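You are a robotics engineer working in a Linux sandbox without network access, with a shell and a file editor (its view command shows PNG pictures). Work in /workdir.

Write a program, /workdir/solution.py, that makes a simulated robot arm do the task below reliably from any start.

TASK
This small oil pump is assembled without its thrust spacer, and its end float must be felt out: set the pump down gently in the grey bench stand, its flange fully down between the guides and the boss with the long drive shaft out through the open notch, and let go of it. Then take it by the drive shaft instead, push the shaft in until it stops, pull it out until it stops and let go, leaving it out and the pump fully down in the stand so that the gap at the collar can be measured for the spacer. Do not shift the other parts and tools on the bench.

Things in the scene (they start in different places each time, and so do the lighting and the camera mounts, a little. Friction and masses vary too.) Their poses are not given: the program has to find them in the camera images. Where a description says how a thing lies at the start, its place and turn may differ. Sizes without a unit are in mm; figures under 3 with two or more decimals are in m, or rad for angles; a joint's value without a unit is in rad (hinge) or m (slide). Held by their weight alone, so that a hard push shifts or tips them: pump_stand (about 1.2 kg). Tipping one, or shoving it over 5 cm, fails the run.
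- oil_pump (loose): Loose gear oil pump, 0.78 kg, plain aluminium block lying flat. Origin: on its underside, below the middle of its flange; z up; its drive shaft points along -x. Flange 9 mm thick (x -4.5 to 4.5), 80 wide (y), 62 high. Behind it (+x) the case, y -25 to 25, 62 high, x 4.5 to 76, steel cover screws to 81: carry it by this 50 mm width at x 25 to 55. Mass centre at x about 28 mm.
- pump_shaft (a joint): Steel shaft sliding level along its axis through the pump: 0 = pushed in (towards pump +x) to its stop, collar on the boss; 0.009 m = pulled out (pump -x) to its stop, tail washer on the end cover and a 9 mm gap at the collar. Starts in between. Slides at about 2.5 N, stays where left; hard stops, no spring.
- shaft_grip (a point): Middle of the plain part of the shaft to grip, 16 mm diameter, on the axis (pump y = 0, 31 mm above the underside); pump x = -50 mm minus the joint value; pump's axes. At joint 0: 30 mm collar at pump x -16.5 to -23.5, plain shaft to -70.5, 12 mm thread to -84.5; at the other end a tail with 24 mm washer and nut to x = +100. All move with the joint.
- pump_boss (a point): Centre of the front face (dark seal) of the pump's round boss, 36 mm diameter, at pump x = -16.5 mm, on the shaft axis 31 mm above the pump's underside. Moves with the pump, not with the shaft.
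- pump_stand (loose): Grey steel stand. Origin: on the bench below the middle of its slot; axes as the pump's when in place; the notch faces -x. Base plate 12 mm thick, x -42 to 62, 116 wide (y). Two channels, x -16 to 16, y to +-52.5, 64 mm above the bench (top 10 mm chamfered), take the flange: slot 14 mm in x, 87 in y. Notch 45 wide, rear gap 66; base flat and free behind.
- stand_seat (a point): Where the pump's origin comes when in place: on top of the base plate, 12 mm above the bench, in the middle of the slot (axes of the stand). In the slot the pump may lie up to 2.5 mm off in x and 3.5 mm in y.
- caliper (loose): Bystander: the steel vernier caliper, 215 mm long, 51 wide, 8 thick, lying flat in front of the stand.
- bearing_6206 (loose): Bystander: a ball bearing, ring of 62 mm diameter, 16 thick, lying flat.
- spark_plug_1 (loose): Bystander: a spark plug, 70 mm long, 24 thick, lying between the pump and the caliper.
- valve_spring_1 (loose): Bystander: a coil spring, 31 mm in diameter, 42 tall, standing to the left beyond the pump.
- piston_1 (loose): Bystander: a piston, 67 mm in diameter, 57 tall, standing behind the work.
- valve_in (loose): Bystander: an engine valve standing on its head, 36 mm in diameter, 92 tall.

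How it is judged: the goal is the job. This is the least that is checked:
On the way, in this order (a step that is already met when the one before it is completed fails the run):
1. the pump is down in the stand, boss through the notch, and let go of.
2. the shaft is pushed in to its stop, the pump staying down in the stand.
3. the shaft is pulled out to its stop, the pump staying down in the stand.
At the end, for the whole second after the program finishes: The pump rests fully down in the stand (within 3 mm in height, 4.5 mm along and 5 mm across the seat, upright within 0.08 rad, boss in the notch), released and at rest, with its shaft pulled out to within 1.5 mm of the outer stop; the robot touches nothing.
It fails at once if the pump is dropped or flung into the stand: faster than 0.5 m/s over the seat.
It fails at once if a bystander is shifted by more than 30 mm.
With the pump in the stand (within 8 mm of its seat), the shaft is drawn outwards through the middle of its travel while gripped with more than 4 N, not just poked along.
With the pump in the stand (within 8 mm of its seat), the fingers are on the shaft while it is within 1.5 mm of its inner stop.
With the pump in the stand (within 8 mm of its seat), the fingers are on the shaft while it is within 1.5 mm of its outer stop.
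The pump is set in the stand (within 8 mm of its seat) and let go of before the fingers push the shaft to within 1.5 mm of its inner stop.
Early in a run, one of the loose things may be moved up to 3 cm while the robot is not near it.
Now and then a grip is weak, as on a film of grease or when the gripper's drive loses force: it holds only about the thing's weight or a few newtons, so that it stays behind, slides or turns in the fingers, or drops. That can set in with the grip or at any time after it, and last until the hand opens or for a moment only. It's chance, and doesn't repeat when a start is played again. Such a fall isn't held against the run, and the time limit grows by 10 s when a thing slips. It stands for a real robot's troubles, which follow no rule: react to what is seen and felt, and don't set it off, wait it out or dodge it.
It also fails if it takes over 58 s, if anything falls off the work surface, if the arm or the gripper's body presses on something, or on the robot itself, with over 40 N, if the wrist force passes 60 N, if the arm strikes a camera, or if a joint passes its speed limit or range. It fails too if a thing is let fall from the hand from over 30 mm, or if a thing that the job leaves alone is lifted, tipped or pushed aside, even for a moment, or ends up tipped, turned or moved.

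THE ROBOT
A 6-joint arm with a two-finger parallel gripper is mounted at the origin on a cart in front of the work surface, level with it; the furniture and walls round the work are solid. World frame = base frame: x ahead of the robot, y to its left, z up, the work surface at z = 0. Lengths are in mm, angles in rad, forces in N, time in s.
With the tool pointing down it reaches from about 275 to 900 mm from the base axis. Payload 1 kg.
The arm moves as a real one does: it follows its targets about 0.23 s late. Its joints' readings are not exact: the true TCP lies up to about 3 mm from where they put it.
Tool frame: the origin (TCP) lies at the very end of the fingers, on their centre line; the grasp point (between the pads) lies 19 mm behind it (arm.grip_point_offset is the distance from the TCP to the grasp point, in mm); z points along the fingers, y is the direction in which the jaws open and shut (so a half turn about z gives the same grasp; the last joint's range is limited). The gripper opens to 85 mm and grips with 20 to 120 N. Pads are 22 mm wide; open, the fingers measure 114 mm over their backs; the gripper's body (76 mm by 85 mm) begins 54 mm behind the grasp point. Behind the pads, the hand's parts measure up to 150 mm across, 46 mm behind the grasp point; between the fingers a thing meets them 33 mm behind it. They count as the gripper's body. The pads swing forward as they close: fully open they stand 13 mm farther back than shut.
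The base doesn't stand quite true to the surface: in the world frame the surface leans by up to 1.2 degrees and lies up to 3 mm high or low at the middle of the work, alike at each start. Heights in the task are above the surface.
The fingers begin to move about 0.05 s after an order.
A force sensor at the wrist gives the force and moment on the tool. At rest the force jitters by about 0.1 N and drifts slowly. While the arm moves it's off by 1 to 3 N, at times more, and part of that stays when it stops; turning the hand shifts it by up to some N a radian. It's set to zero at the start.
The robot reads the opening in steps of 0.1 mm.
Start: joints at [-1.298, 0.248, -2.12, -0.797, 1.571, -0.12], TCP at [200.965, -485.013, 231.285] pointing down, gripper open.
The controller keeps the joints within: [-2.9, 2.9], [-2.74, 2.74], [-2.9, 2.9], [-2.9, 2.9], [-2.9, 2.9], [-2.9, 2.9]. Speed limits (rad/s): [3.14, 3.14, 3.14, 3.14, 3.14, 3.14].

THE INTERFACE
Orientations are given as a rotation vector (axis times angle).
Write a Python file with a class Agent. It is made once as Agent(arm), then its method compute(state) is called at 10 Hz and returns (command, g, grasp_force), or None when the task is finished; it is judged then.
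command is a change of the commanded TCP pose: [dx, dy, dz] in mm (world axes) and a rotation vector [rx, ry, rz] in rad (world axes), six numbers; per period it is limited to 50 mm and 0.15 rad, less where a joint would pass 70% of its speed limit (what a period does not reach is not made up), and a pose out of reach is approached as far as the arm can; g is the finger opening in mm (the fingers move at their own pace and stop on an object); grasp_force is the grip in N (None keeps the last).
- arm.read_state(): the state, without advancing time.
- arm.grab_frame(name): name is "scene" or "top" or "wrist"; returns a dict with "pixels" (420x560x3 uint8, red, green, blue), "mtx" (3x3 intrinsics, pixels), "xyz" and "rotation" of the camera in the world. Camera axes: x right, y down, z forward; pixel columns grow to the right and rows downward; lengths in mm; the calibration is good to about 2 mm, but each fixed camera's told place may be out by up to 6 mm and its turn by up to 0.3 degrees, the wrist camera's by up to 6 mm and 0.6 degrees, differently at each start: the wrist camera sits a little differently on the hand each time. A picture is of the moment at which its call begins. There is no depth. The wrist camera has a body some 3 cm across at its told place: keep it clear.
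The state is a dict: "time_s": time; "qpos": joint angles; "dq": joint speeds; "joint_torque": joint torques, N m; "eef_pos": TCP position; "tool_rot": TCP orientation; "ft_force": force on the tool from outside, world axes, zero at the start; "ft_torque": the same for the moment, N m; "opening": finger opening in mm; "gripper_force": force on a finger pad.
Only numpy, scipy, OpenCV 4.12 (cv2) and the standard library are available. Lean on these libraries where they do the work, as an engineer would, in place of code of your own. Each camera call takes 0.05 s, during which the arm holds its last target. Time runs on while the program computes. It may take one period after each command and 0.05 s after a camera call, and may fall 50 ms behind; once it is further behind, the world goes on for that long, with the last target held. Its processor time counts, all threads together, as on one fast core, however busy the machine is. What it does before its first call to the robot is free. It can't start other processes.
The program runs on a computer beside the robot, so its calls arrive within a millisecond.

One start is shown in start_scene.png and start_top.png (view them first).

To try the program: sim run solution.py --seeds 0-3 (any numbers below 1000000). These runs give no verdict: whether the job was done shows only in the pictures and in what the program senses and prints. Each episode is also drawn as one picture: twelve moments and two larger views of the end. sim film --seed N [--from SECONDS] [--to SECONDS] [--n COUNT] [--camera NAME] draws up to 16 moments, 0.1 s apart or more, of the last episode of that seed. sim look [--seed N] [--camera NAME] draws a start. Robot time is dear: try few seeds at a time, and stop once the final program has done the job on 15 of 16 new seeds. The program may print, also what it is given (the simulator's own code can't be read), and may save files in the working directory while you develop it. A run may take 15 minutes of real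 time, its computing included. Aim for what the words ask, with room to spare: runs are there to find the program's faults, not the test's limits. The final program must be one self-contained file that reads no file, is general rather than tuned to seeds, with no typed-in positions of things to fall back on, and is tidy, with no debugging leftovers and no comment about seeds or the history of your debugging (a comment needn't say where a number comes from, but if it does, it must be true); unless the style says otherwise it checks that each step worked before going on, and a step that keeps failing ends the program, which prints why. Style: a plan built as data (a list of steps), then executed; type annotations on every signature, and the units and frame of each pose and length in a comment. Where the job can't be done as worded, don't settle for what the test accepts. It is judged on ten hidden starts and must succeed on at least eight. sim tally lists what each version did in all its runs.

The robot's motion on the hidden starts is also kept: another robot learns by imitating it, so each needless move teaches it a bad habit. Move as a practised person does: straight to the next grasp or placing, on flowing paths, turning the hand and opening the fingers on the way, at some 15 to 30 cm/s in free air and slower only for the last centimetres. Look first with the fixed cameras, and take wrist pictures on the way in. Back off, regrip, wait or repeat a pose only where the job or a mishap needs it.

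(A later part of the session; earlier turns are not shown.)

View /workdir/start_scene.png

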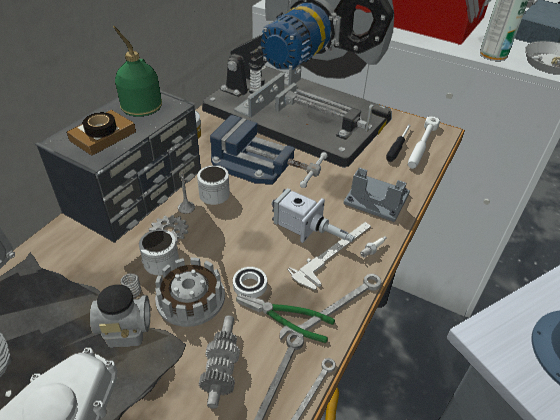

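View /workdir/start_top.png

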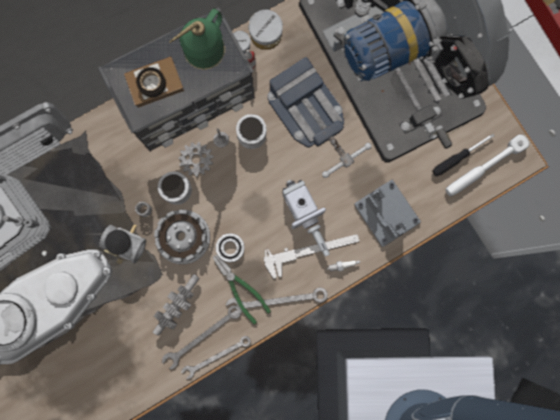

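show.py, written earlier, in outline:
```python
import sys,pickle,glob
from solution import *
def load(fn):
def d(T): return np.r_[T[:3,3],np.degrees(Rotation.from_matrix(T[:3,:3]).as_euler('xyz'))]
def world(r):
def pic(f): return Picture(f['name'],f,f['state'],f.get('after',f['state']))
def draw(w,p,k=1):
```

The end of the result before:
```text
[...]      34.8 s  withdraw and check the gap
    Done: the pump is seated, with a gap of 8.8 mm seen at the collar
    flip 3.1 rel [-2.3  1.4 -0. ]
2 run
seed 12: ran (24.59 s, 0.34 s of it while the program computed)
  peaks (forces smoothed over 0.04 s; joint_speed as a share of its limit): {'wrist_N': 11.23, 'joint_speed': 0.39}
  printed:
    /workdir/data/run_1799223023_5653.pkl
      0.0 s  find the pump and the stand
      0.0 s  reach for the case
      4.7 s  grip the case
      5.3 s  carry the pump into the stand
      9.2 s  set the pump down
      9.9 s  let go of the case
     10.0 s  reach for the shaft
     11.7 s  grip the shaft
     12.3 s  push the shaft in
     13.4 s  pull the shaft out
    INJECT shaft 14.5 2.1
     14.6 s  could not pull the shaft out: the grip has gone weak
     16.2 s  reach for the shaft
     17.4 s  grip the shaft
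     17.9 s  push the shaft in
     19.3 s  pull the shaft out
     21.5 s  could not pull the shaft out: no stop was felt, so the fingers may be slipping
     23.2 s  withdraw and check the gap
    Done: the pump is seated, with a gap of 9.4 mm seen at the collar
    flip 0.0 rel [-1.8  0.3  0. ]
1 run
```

```bash
cd /workdir; python show.py 5552 5.2 6.8;echo; python show.py 5601 10.9 12.3; echo; python show.py 5602 6.3 7.6;echo; python show.py 5602 12 18.6 | grep -v 'F \[' ; python show.py 5602 17 19 | grep 'F \['; echo;  python show.py 5653 17.7 22.2 | grep 'F \['; python - <<'E'
from show import *
ims=[]
for k,a,b in(('5551',7,20),('5552',13,20),('5602',13,14),('5602',17.5,18)):
    for r in load(glob.glob('data/run_*_%s.pkl'%k)[0]):
        if a<r['s']['time_s']<b:
            for f in r['F']: ims.append(draw(world(r),pic(f)))
sheet(ims[:8])
E
```

View /tmp/a.png

```text
 5.20 [493.2 376.7  21.6]  -46 e [-0.1 -0.3 -1.0] F [-0.3 -0.1 -0.2] My -0.01 o 60.1 g 0 
 5.30 [493.6 377.1  22.0]  -46 e [-0.2 -0.9 -1.4] F [ 1.0  1.3 -6.7] My -0.02 o 49.2 g 80 
 5.40 [493.7 377.2  22.0]  -46 e [-0.3 -1.0  3.1] F [-0.2 -1.8  2.7] My -0.10 o 49.2 g 81 19ms
       [('stand', 61, 64)] 0 pump [  30.8   -0.0   22.4 -180.0   -0.0 -180.0] stand [496.8  97.7   0.5  -0.1   0.1 -37.7] tr 4.8 dl 3 rel [-142.8  214.8  -13.1   -0.3    0.2  171.5]
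 5.55 [493.8 377.2  21.9]  -46 e [-0.4 -1.1 20.0] F [-0.3 -1.5  4.1] My -0.06 o 49.2 g 81 28ms
       [('stand', 0, 0), ('pump', 246, 258)] 0 pump [ 30.9   0.0  22.5 180.0  -0.1 179.4] stand [497.1  97.9   0.5  -0.1   0.1 -37.7] tr 4.8 dl 3 rel [-142.8  214.4  -13.2   -0.3    0.3  172.1]
 5.70 [493.7 377.1  21.9]  -46 e [-0.4 -1.0 35.8] F [ 1.0  1.9 -1.4] My 0.08 o 49.5 g 50 
 5.80 [490.8 375.3  24.7]  -46 e [ 0.8  2.1 53.0] F [-0.1 -0.8 -6.1] My -0.04 o 49.5 g 46 
 5.90 [492.4 376.2  39.4]  -46 e [ 2.8 -2.5 59.1] F [-0.1 -0.5 -2.7] My -0.00 o 49.5 g 27 29ms
       [('stand', 0, 0), ('pump', 38, 186)] 0 pump [ 30.9   0.0  22.5 180.0  -0.1 179.4] stand [497.1  97.9   0.5  -0.1   0.1 -37.7] tr 4.8 dl 3 rel [-143.4  212.6    4.2    0.1    0.2  172.1]
 6.05 [495.2 378.0  65.9]  -46 e [  7.8 -12.1  47.0] F [1.8 1.5 1.3] My 0.09 o 39.9 g 0 
 6.15 [493.4 376.9  79.2]  -45 e [ 10.1 -11.7  35.4] F [-0.2 -0.4 -2.0] My -0.04 o 24.0 g 0 
 6.25 [493.6 374.4  96.1]  -42 e [ 8.5 -9.8 18.6] F [-0.6  0.7 -0.1] My -0.05 o 7.9 g 0 
 6.35 [494.7 369.9 108.8]  -40 e [ 4.9 -7.0  5.9] F [-0.5  0.0  0.2] My -0.00 o 0.0 g 0 
 6.45 [494.4 366.6 113.6]  -38 e [ 3.1 -4.2  1.0] F [-0.1 -0.1 -0.2] My 0.01 o 0.0 g 0 
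 6.55 [494.0 364.5 114.7]  -37 e [ 2.1 -2.2  0.0] F [-0.2  0.7 -0.2] My -0.01 o 5.9 g 0 
 6.65 [493.8 363.0 114.4]  -37 e [ 1.4 -1.0  0.3] F [-0.6  0.4 -0.3] My -0.01 o 20.8 g 0 
 6.75 [494.0 362.2 114.5]  -37 e [ 0.7 -0.5  0.2] F [-0.2  0.1 -0.7] My 0.00 o 35.8 g 0 

10.99 [539.2 308.7  20.7]  -32 e [-0.1 -0.3 -1.0] F [ 1.0  1.6 -5.3] My 0.03 o 49.2 g 79 
11.09 [539.3 308.8  20.7]  -32 e [-0.2 -0.5  3.5] F [-0.2 -0.8  3.3] My -0.25 o 49.2 g 80 13ms
       [('stand', 94, 97)] 0 pump [-31.4  -0.0  21.8 180.0  -0.4   0.0] stand [468.3 169.5  -0.9  -0.1  -0.1 -47.0] tr 3.4 dl 5 rel [-83.9 139.0 -12.0   0.2   0.4  14.6]
11.24 [539.4 309.0  20.6]  -32 e [-0.1 -0.7 20.4] F [-0.1 -0.7  3.6] My -0.11 o 49.2 g 80 32ms
       [('stand', 91, 96), ('pump', 133, 167)] 0 pump [ -31.2   -0.0   22.0 -180.0   -0.6   -0.3] stand [468.2 169.5  -1.0  -0.1  -0.1 -47.0] tr 3.4 dl 5 rel [-83.7 139.5 -11.9   0.3   0.6  14.9]
11.39 [539.2 308.9  20.6]  -32 e [ 0.1 -0.5 36.3] F [ 0.9  2.4 -1.8] My 0.16 o 49.6 g 44 
11.49 [537.1 308.0  24.3]  -32 e [ 0.8  1.6 52.6] F [ 0.4  0.1 -5.1] My -0.06 o 49.6 g 39 
11.59 [539.4 308.6  39.4]  -32 e [ 4.8 -9.3 57.9] F [ 0.7  0.6 -1.2] My -0.01 o 49.6 g 23 34ms
       [('stand', 110, 110), ('pump', 39, 108)] 0 pump [ -31.2   -0.0   22.0 -180.0   -0.6   -0.3] stand [468.3 169.5  -1.0  -0.2  -0.1 -47.0] tr 3.4 dl 4 rel [-83.4 139.1   7.0   0.2   0.6  14.9]
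11.74 [541.0 309.6  64.7]  -32 e [ 15.5 -30.6  46.7] F [0.4 0.8 0.9] My -0.03 o 40.7 g 0 
11.84 [539.1 308.3  79.3]  -32 e [ 18.7 -33.1  33.7] F [-0.6  1.2 -0.3] My -0.05 o 24.8 g 0 
11.94 [536.1 299.0  95.7]  -33 e [ 14.0 -24.6  17.3] F [ 0.4  1.5 -0.6] My -0.01 o 8.8 g 0 
12.04 [533.2 287.3 108.1]  -34 e [  7.3 -14.5   5.0] F [0.9 0.7 0.1] My -0.01 o 0.0 g 0 
12.14 [530.2 279.4 112.1]  -35 e [ 3.6 -6.9  1.0] F [-0.1 -0.1  0.3] My -0.01 o 0.0 g 0 
12.24 [528.4 275.4 112.5]  -35 e [ 1.9 -2.8  0.6] F [0.5 0.3 0.1] My -0.01 o 5.9 g 0 

 6.34 [533.5 353.5 100.9]  -57 e [ 32.5 -14.7   2.9] F [ 0.2  0.5 -8.8] My -0.01 o 49.2 g 78 
 6.44 [529.9 345.9 101.4]  -53 e [ 38.2 -15.6   2.3] F [-0.8 -0.8 -7.9] My -0.19 o 49.2 g 78 
 6.54 [526.8 333.8 101.1]  -47 e [ 45.5 -19.0   2.7] F [-0.2  0.1 -9.2] My -0.05 o 49.2 g 78 28ms
       [('stand', 16, 16), ('pump', 257, 265)] 0 pump [  30.8   -0.3   23.1 -179.9    0.1  179.5] stand [457.0  85.4  -1.3   0.1  -0.0 -76.7] tr 4.2 dl 1 rel [-199.1  140.5   66.9    0.7   -0.3 -149.8]
 6.69 [523.3 316.1 102.0]  -38 e [ 41.3 -17.6   1.8] F [ 2.3  0.1 -8.8] My 0.06 o 49.9 g 6 
 6.79 [520.8 306.3 102.4]  -32 e [ 44.6 -19.1   1.3] F [-0.2 -0.2 -8.3] My -0.07 o 50.0 g 4 
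 6.89 [518.3 292.8 102.9]  -24 e [ 61.4 -28.7   0.8] F [ 0.1 -0.1 -7.4] My 0.01 o 50.0 g 4 29ms
       [('stand', 65, 65), ('pump', 200, 281)] 0 pump [ 25.9  -0.3  31.2 180.0   6.1 179.6] stand [458.1  85.1  -2.2   0.1  -0.0 -76.4] tr 4.2 dl 1 rel [-171.9  127.9   61.7    0.3   -6.4 -127.7]
 7.04 [516.1 272.7 105.9]  -14 e [ 47.0 -24.1  -2.2] F [0.2 0.9 0.0] My 0.01 o 49.9 g 0 
 7.14 [514.3 261.7 107.3]   -7 e [ 38.9 -21.0  -3.5] F [ 1.4  0.7 -1.1] My -0.01 o 49.9 g 0 
 7.24 [510.9 247.8 106.9]    1 e [ 26.2 -14.4  -3.2] F [ 1.2 -0.4 -0.5] My -0.01 o 49.9 g 0 
 7.34 [508.1 235.0 107.0]    7 e [12.6 -7.7  1.3] F [ 0.8 -0.5  0.3] My -0.03 o 49.9 g 0 
 7.44 [506.2 227.1 107.0]   11 e [ 1.5 -2.1  6.8] F [ 0.4 -0.3 -0.5] My -0.03 o 49.9 g 0 
 7.54 [505.5 224.3 108.2]   13 e [-6.7  2.2  5.6] F [ 0.8 -0.8 -0.4] My -0.02 o 49.9 g 0 

       [('stand', 0, 0)] 0 pump [526.3 274.9  -2.1   1.4 -16.9 170.4] stand [458.2  85.1  -2.2   0.1  -0.0 -76.4] tr 0.3 dl 1 rel [-168.5  110.9  -12.0    1.4  -17.0 -113.3]
       [('stand', 0, 0), ('pump', 205, 215)] 0 pump [526.3 274.8  -1.6   1.4 -16.9 170.4] stand [458.2  85.1  -2.2   0.1  -0.0 -76.4] tr -0.1 dl 1 rel [-168.4  110.9  -11.5    1.5  -17.0 -113.2]
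       [('stand', 0, 0), ('pump', 196, 205)] 0 pump [526.3 274.9  -1.4   1.5 -16.9 170.4] stand [458.2  85.0  -2.3   0.1  -0.0 -76.4] tr -0.2 dl 1 rel [-168.5  110.9  -11.3    1.5  -17.0 -113.2]
       [('stand', 45, 45), ('pump', 194, 201)] 0 pump [526.1 275.1  -1.2   1.5 -17.0 170.4] stand [458.3  84.6  -2.3   0.1  -0.0 -76.3] tr -0.1 dl 0 rel [-168.9  111.1  -11.0    1.5  -17.1 -113.4]
       [('stand', 80, 80), ('pump', 191, 206)] 0 pump [525.9 275.4  -0.9   1.4 -17.0 170.3] stand [458.2  84.9  -2.4   0.2  -0.0 -76.2] tr -0.1 dl 1 rel [-168.8  111.2  -10.9    1.5  -17.2 -113.5]
       [('stand', 84, 84), ('pump', 230, 239)] 0 pump [525.9 275.3  -0.5   1.4 -17.1 170.3] stand [458.2  84.7  -2.6   0.2   0.0 -76.2] tr -0.2 dl 0 rel [-168.9  111.3  -10.4    1.5  -17.3 -113.5]
       [('stand', 80, 80), ('pump', 258, 269)] 0 pump [525.9 275.3  -0.2   1.4 -17.1 170.4] stand [458.0  84.5  -2.7   0.2  -0.0 -76.2] tr -0.2 dl 0 rel [-169.1  111.4   -9.8    1.4  -17.3 -113.4]
       [('stand', 79, 79), ('pump', 259, 271)] 0 pump [525.9 275.2  -0.1   1.3 -17.2 170.3] stand [457.9  84.3  -2.8   0.2  -0.1 -76.2] tr -0.2 dl 0 rel [-169.3  111.5   -9.4    1.3  -17.4 -113.4]
       [('stand', 70, 70), ('pump', 271, 283)] 0 pump [525.9 275.2  -0.0   1.3 -17.2 170.4] stand [457.8  84.2  -2.9   0.1  -0.1 -76.3] tr -0.2 dl 0 rel [-169.4  111.6   -9.0    1.2  -17.4 -113.4]
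       [('stand', 63, 64), ('pump', 280, 290)] 0 pump [525.9 275.3   0.0   1.2 -17.3 170.4] stand [457.7  84.0  -3.0   0.1  -0.2 -76.3] tr -0.2 dl 0 rel [-169.5  111.7   -8.7    1.1  -17.4 -113.3]
       [('stand', 83, 84)] 0 pump [  19.7    0.0   41.1 -180.0   17.3 -180.0] stand [457.8  84.1  -2.9   0.1  -0.2 -76.2] tr -0.2 dl 0 rel [-170.3  112.0   -8.7   -0.2  -17.5 -113.3]
       [('stand', 62, 62), ('pump', 252, 266)] 0 pump [  20.1    0.0   41.2 -179.8   17.5  180.0] stand [457.8  84.0  -2.9   0.1  -0.3 -76.2] tr -0.2 dl 0 rel [-170.2  112.4   -8.6   -0.0  -17.7 -113.3]
       [('stand', 72, 72), ('pump', 242, 257)] 0 pump [  20.1    0.1   41.1 -179.7   17.6  179.9] stand [457.7  84.0  -3.1   0.1  -0.3 -76.2] tr -0.2 dl 0 rel [-169.6  109.9    8.2    0.3  -18.3 -113.3]
17.03 [505.7 279.0  40.7]  -10 e [-0.1  0.8 -0.2] F [ 0.2 -0.2  0.1] My -0.02 o 60.1 g 0 
17.13 [506.5 279.5  41.2]  -10 e [ 0.2 -0.1 -0.7] F [ 0.3 -0.2 -0.7] My -0.14 o 48.9 g 76 
17.23 [506.6 279.4  41.1]  -10 e [ 0.1 -0.2  3.9] F [ 0.4 -1.0  3.0] My -0.22 o 48.9 g 76 15ms
17.38 [506.7 279.5  41.1]  -10 e [ 0.2 -0.2 20.8] F [ 0.7 -1.4  3.6] My -0.29 o 48.9 g 76 32ms
17.53 [506.4 279.4  41.2]  -10 e [ 0.2  0.1 36.4] F [-0.2  1.2 -1.9] My 0.18 o 48.9 g 76 
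17.63 [502.6 277.7  43.4]  -10 e [ 1.6  3.3 48.1] F [  0.7  -2.3 -12.4] My -0.25 o 48.9 g 75 
17.73 [504.7 278.6  57.7]  -10 e [16.9 -5.5 54.9] F [ 1.2 -0.8 -8.8] My -0.04 o 48.9 g 75 35ms
17.88 [506.4 278.2  79.8]   -9 e [16.9 -7.5 32.9] F [ 0.5  0.3 -8.6] My 0.02 o 48.9 g 75 
17.98 [504.2 272.9  91.6]   -6 e [12.1 -4.2 21.0] F [ 0.3  0.4 -9.4] My -0.19 o 48.9 g 75 
18.08 [504.8 265.9 104.5]   -3 e [ 5.0 -3.1  8.2] F [ 1.3  0.2 -7.1] My 0.06 o 48.9 g 75 
18.18 [503.9 262.5 109.5]   -1 e [ 0.3 -0.4  4.3] F [ 0.7 -0.2 -8.2] My -0.04 o 48.9 g 75 
18.28 [502.4 260.9 110.3]   -1 e [-4.2  3.4  3.5] F [ 0.6 -0.3 -8.9] My -0.10 o 48.9 g 75 
18.38 [502.5 260.8 111.5]   -1 e [-9.1  6.4  2.4] F [ 0.1  0.3 -8.3] My -0.01 o 48.9 g 75 
18.48 [502.1 260.7 111.3]   -2 e [-15.6  10.9   2.6] F [ 0.8 -1.1 -9.5] My -0.12 o 48.9 g 75 
18.58 [503.7 263.4 112.7]   -4 e [-21.4  13.8   1.2] F [ 0.3 -1.0 -9.6] My -0.09 o 48.9 g 75 
18.68 [506.9 268.9 115.1]   -7 e [-26.5  15.4  -1.2] F [ 0.8  0.3 -9.1] My 0.03 o 48.9 g 75 
18.78 [508.7 275.5 114.7]  -11 e [-30.9  18.7  -0.7] F [ 0.4 -1.3 -9.7] My -0.10 o 48.9 g 75 
18.88 [511.5 284.0 114.5]  -17 e [-33.7  20.4  -0.5] F [-0.6  0.1 -9.3] My -0.05 o 48.9 g 75 
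18.98 [515.1 294.2 114.6]  -23 e [-35.0  21.1  -0.6] F [ 1.0  0.1 -9.1] My -0.05 o 48.9 g 75 

17.79 [449.2 241.5  30.5]  -75 e [ 0.2 -0.3 -0.8] F [-0.2 -1.4  1.4] My -0.00 o 14.8 g 27 
17.89 [449.3 241.5  30.5]  -75 e [ 1.7 -0.4 -0.7] F [-0.2 -2.3  3.5] My -0.01 o 14.8 g 27 
17.99 [449.4 241.5  30.5]  -75 e [ 3.0 -0.6 -0.6] F [-0.4 -2.3  4.5] My -0.02 o 14.8 g 27 
18.09 [449.5 241.5  30.4]  -75 e [ 4.4 -0.7 -0.5] F [-1.4 -2.4  4.6] My -0.18 o 14.8 g 27 
18.19 [450.1 241.0  30.5]  -75 e [ 5.1 -1.1 -0.6] F [-2.1 -1.4  3.9] My -0.33 o 14.8 g 27 
18.29 [450.9 239.6  30.5]  -75 e [ 5.0 -1.6 -0.6] F [-2.5 -0.8  3.0] My -0.33 o 14.8 g 27 
18.39 [451.5 238.2  30.5]  -75 e [ 4.9 -1.8 -0.6] F [-2.1 -0.3  3.0] My -0.34 o 14.8 g 27 
18.49 [451.6 237.0  30.5]  -75 e [ 5.1 -1.6 -0.5] F [-3.4  0.2  3.0] My -0.51 o 14.8 g 27 
18.59 [452.0 235.4  30.5]  -75 e [ 4.9 -1.5 -0.5] F [-2.6  1.5  2.9] My -0.48 o 14.8 g 27 
18.69 [452.2 233.9  30.5]  -75 e [ 4.7 -1.2 -0.5] F [-2.5  2.0  4.0] My -0.50 o 14.8 g 27 
18.79 [452.4 232.4  30.5]  -75 e [ 3.7 -0.9 -0.3] F [-2.8  2.4  4.8] My -0.48 o 14.8 g 27 
18.89 [452.7 231.0  30.4]  -75 e [ 2.8 -0.8 -0.2] F [-2.9  2.1  5.7] My -0.49 o 14.8 g 27 
18.99 [453.0 229.8  30.4]  -75 e [ 2.1 -0.7 -0.1] F [-2.8  2.1  6.2] My -0.48 o 14.8 g 27 
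19.09 [453.1 229.3  30.4]  -75 e [ 2.1 -0.6  0.1] F [-3.4  1.5  6.8] My -0.59 o 14.8 g 27 
19.19 [453.2 229.3  30.4]  -75 e [ 2.5 -0.6  0.2] F [-4.8  1.5  7.1] My -0.80 o 14.8 g 27 
19.29 [453.1 229.2  30.4]  -75 e [-1.4 -0.5  0.4] F [-5.5  1.0  7.7] My -0.91 o 14.8 g 27 
19.39 [453.2 228.5  30.3]  -75 e [-3.4 -0.3  0.6] F [-4.9  0.6  8.7] My -0.85 o 14.8 g 27 
19.49 [453.2 228.5  30.3]  -75 e [-4.8 -0.3  0.8] F [-4.9  0.5  8.5] My -0.82 o 14.8 g 27 
19.59 [453.2 228.5  30.3]  -75 e [-6.2 -0.2  1.0] F [-3.8  1.2  7.5] My -0.58 o 14.8 g 27 
19.69 [453.1 228.5  30.3]  -75 e [-7.6 -0.1  1.1] F [-1.4  2.7  6.0] My -0.18 o 14.8 g 27 
19.79 [452.5 228.5  30.0]  -75 e [-8.8  0.6  1.5] F [0.7 1.8 5.2] My 0.17 o 14.8 g 27 
19.89 [451.7 229.1  29.7]  -75 e [-9.5  1.3  1.9] F [1.7 1.1 4.8] My 0.41 o 14.8 g 27 
19.99 [450.7 231.1  29.7]  -75 e [-8.7  1.7  2.0] F [ 2.3 -0.4  4.8] My 0.52 o 14.8 g 27 
20.09 [450.0 234.0  30.1]  -75 e [-7.1  1.6  1.6] F [ 1.9 -1.4  4.4] My 0.50 o 14.8 g 27 
20.19 [449.5 236.5  30.4]  -75 e [-6.0  1.4  1.4] F [ 2.3 -1.3  3.8] My 0.49 o 14.8 g 27 
20.29 [449.0 238.4  30.5]  -75 e [-4.5  1.3  1.3] F [ 2.4 -1.2  2.2] My 0.47 o 14.8 g 27 
20.39 [448.6 240.1  30.5]  -75 e [-3.2  1.3  1.2] F [ 2.2 -1.1  0.6] My 0.48 o 14.8 g 27 
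20.49 [448.2 241.4  30.6]  -75 e [-2.4  1.3  1.1] F [ 2.4 -1.1 -1.0] My 0.47 o 14.8 g 27 
20.59 [448.1 242.1  30.6]  -75 e [-2.2  1.2  0.9] F [ 2.3 -0.8 -2.7] My 0.52 o 14.8 g 26 
20.69 [448.1 242.8  30.7]  -75 e [-2.0  1.0  0.6] F [ 2.3 -0.8 -3.5] My 0.53 o 14.8 g 26 
20.79 [448.1 243.5  30.8]  -75 e [-1.8  0.9  0.4] F [ 2.6 -0.7 -3.7] My 0.52 o 14.8 g 26 
20.89 [448.1 244.1  30.9]  -75 e [-1.7  0.7  0.1] F [ 2.5 -0.9 -4.0] My 0.49 o 14.8 g 26 
20.99 [448.0 244.7  31.0]  -75 e [-1.7  0.6 -0.2] F [ 2.5 -0.9 -3.8] My 0.50 o 14.8 g 26 
21.09 [448.0 245.2  31.1]  -75 e [-1.6  0.4 -0.5] F [ 2.4 -0.9 -3.8] My 0.49 o 14.8 g 26 
21.19 [448.0 245.8  31.2]  -75 e [-1.6  0.3 -0.8] F [ 2.5 -1.1 -4.0] My 0.48 o 14.8 g 26 
21.29 [448.0 246.3  31.3]  -75 e [-1.6  0.1 -1.0] F [ 2.6 -1.1 -3.9] My 0.48 o 14.8 g 26 
21.39 [448.0 246.9  31.4]  -75 e [-1.5 -0.1 -1.4] F [ 2.2 -1.2 -3.8] My 0.45 o 14.8 g 26 
21.49 [448.1 247.6  31.4]  -75 e [-0.9 -0.3 -1.4] F [ 2.3 -1.0 -3.5] My 0.43 o 14.8 g 26 
21.59 [448.1 247.8  30.9]  -75 e [-0.7 -0.4 -0.9] F [ 3.0 -1.1 -3.4] My 0.54 o 14.8 g 26 
21.69 [448.0 248.2  30.7]  -75 e [-0.3 -0.4 -0.6] F [ 2.9 -1.2 -2.7] My 0.51 o 14.8 g 26 
21.79 [448.0 248.3  30.6]  -75 e [-0.2 -0.4 -0.5] F [ 3.0 -1.6 -1.3] My 0.57 o 14.8 g 27 
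21.89 [448.1 248.4  30.6]  -75 e [-0.1 -0.5 -0.5] F [ 3.0 -1.7 -0.7] My 0.58 o 14.8 g 27 
21.99 [447.9 250.2  30.8]  -75 e [ 1.6 -0.8  3.7] F [-1.5 -0.4  0.5] My -0.05 o 20.7 g 0 
22.09 [448.2 250.3  31.0]  -75 e [ 1.7 -1.1 12.6] F [ 0.0 -0.1 -0.2] My 0.05 o 31.9 g 0 
22.19 [448.2 250.5  31.3]  -75 e [ 1.8 -1.2 25.7] F [-0.3 -0.2 -0.0] My 0.00 o 32.1 g 0
```

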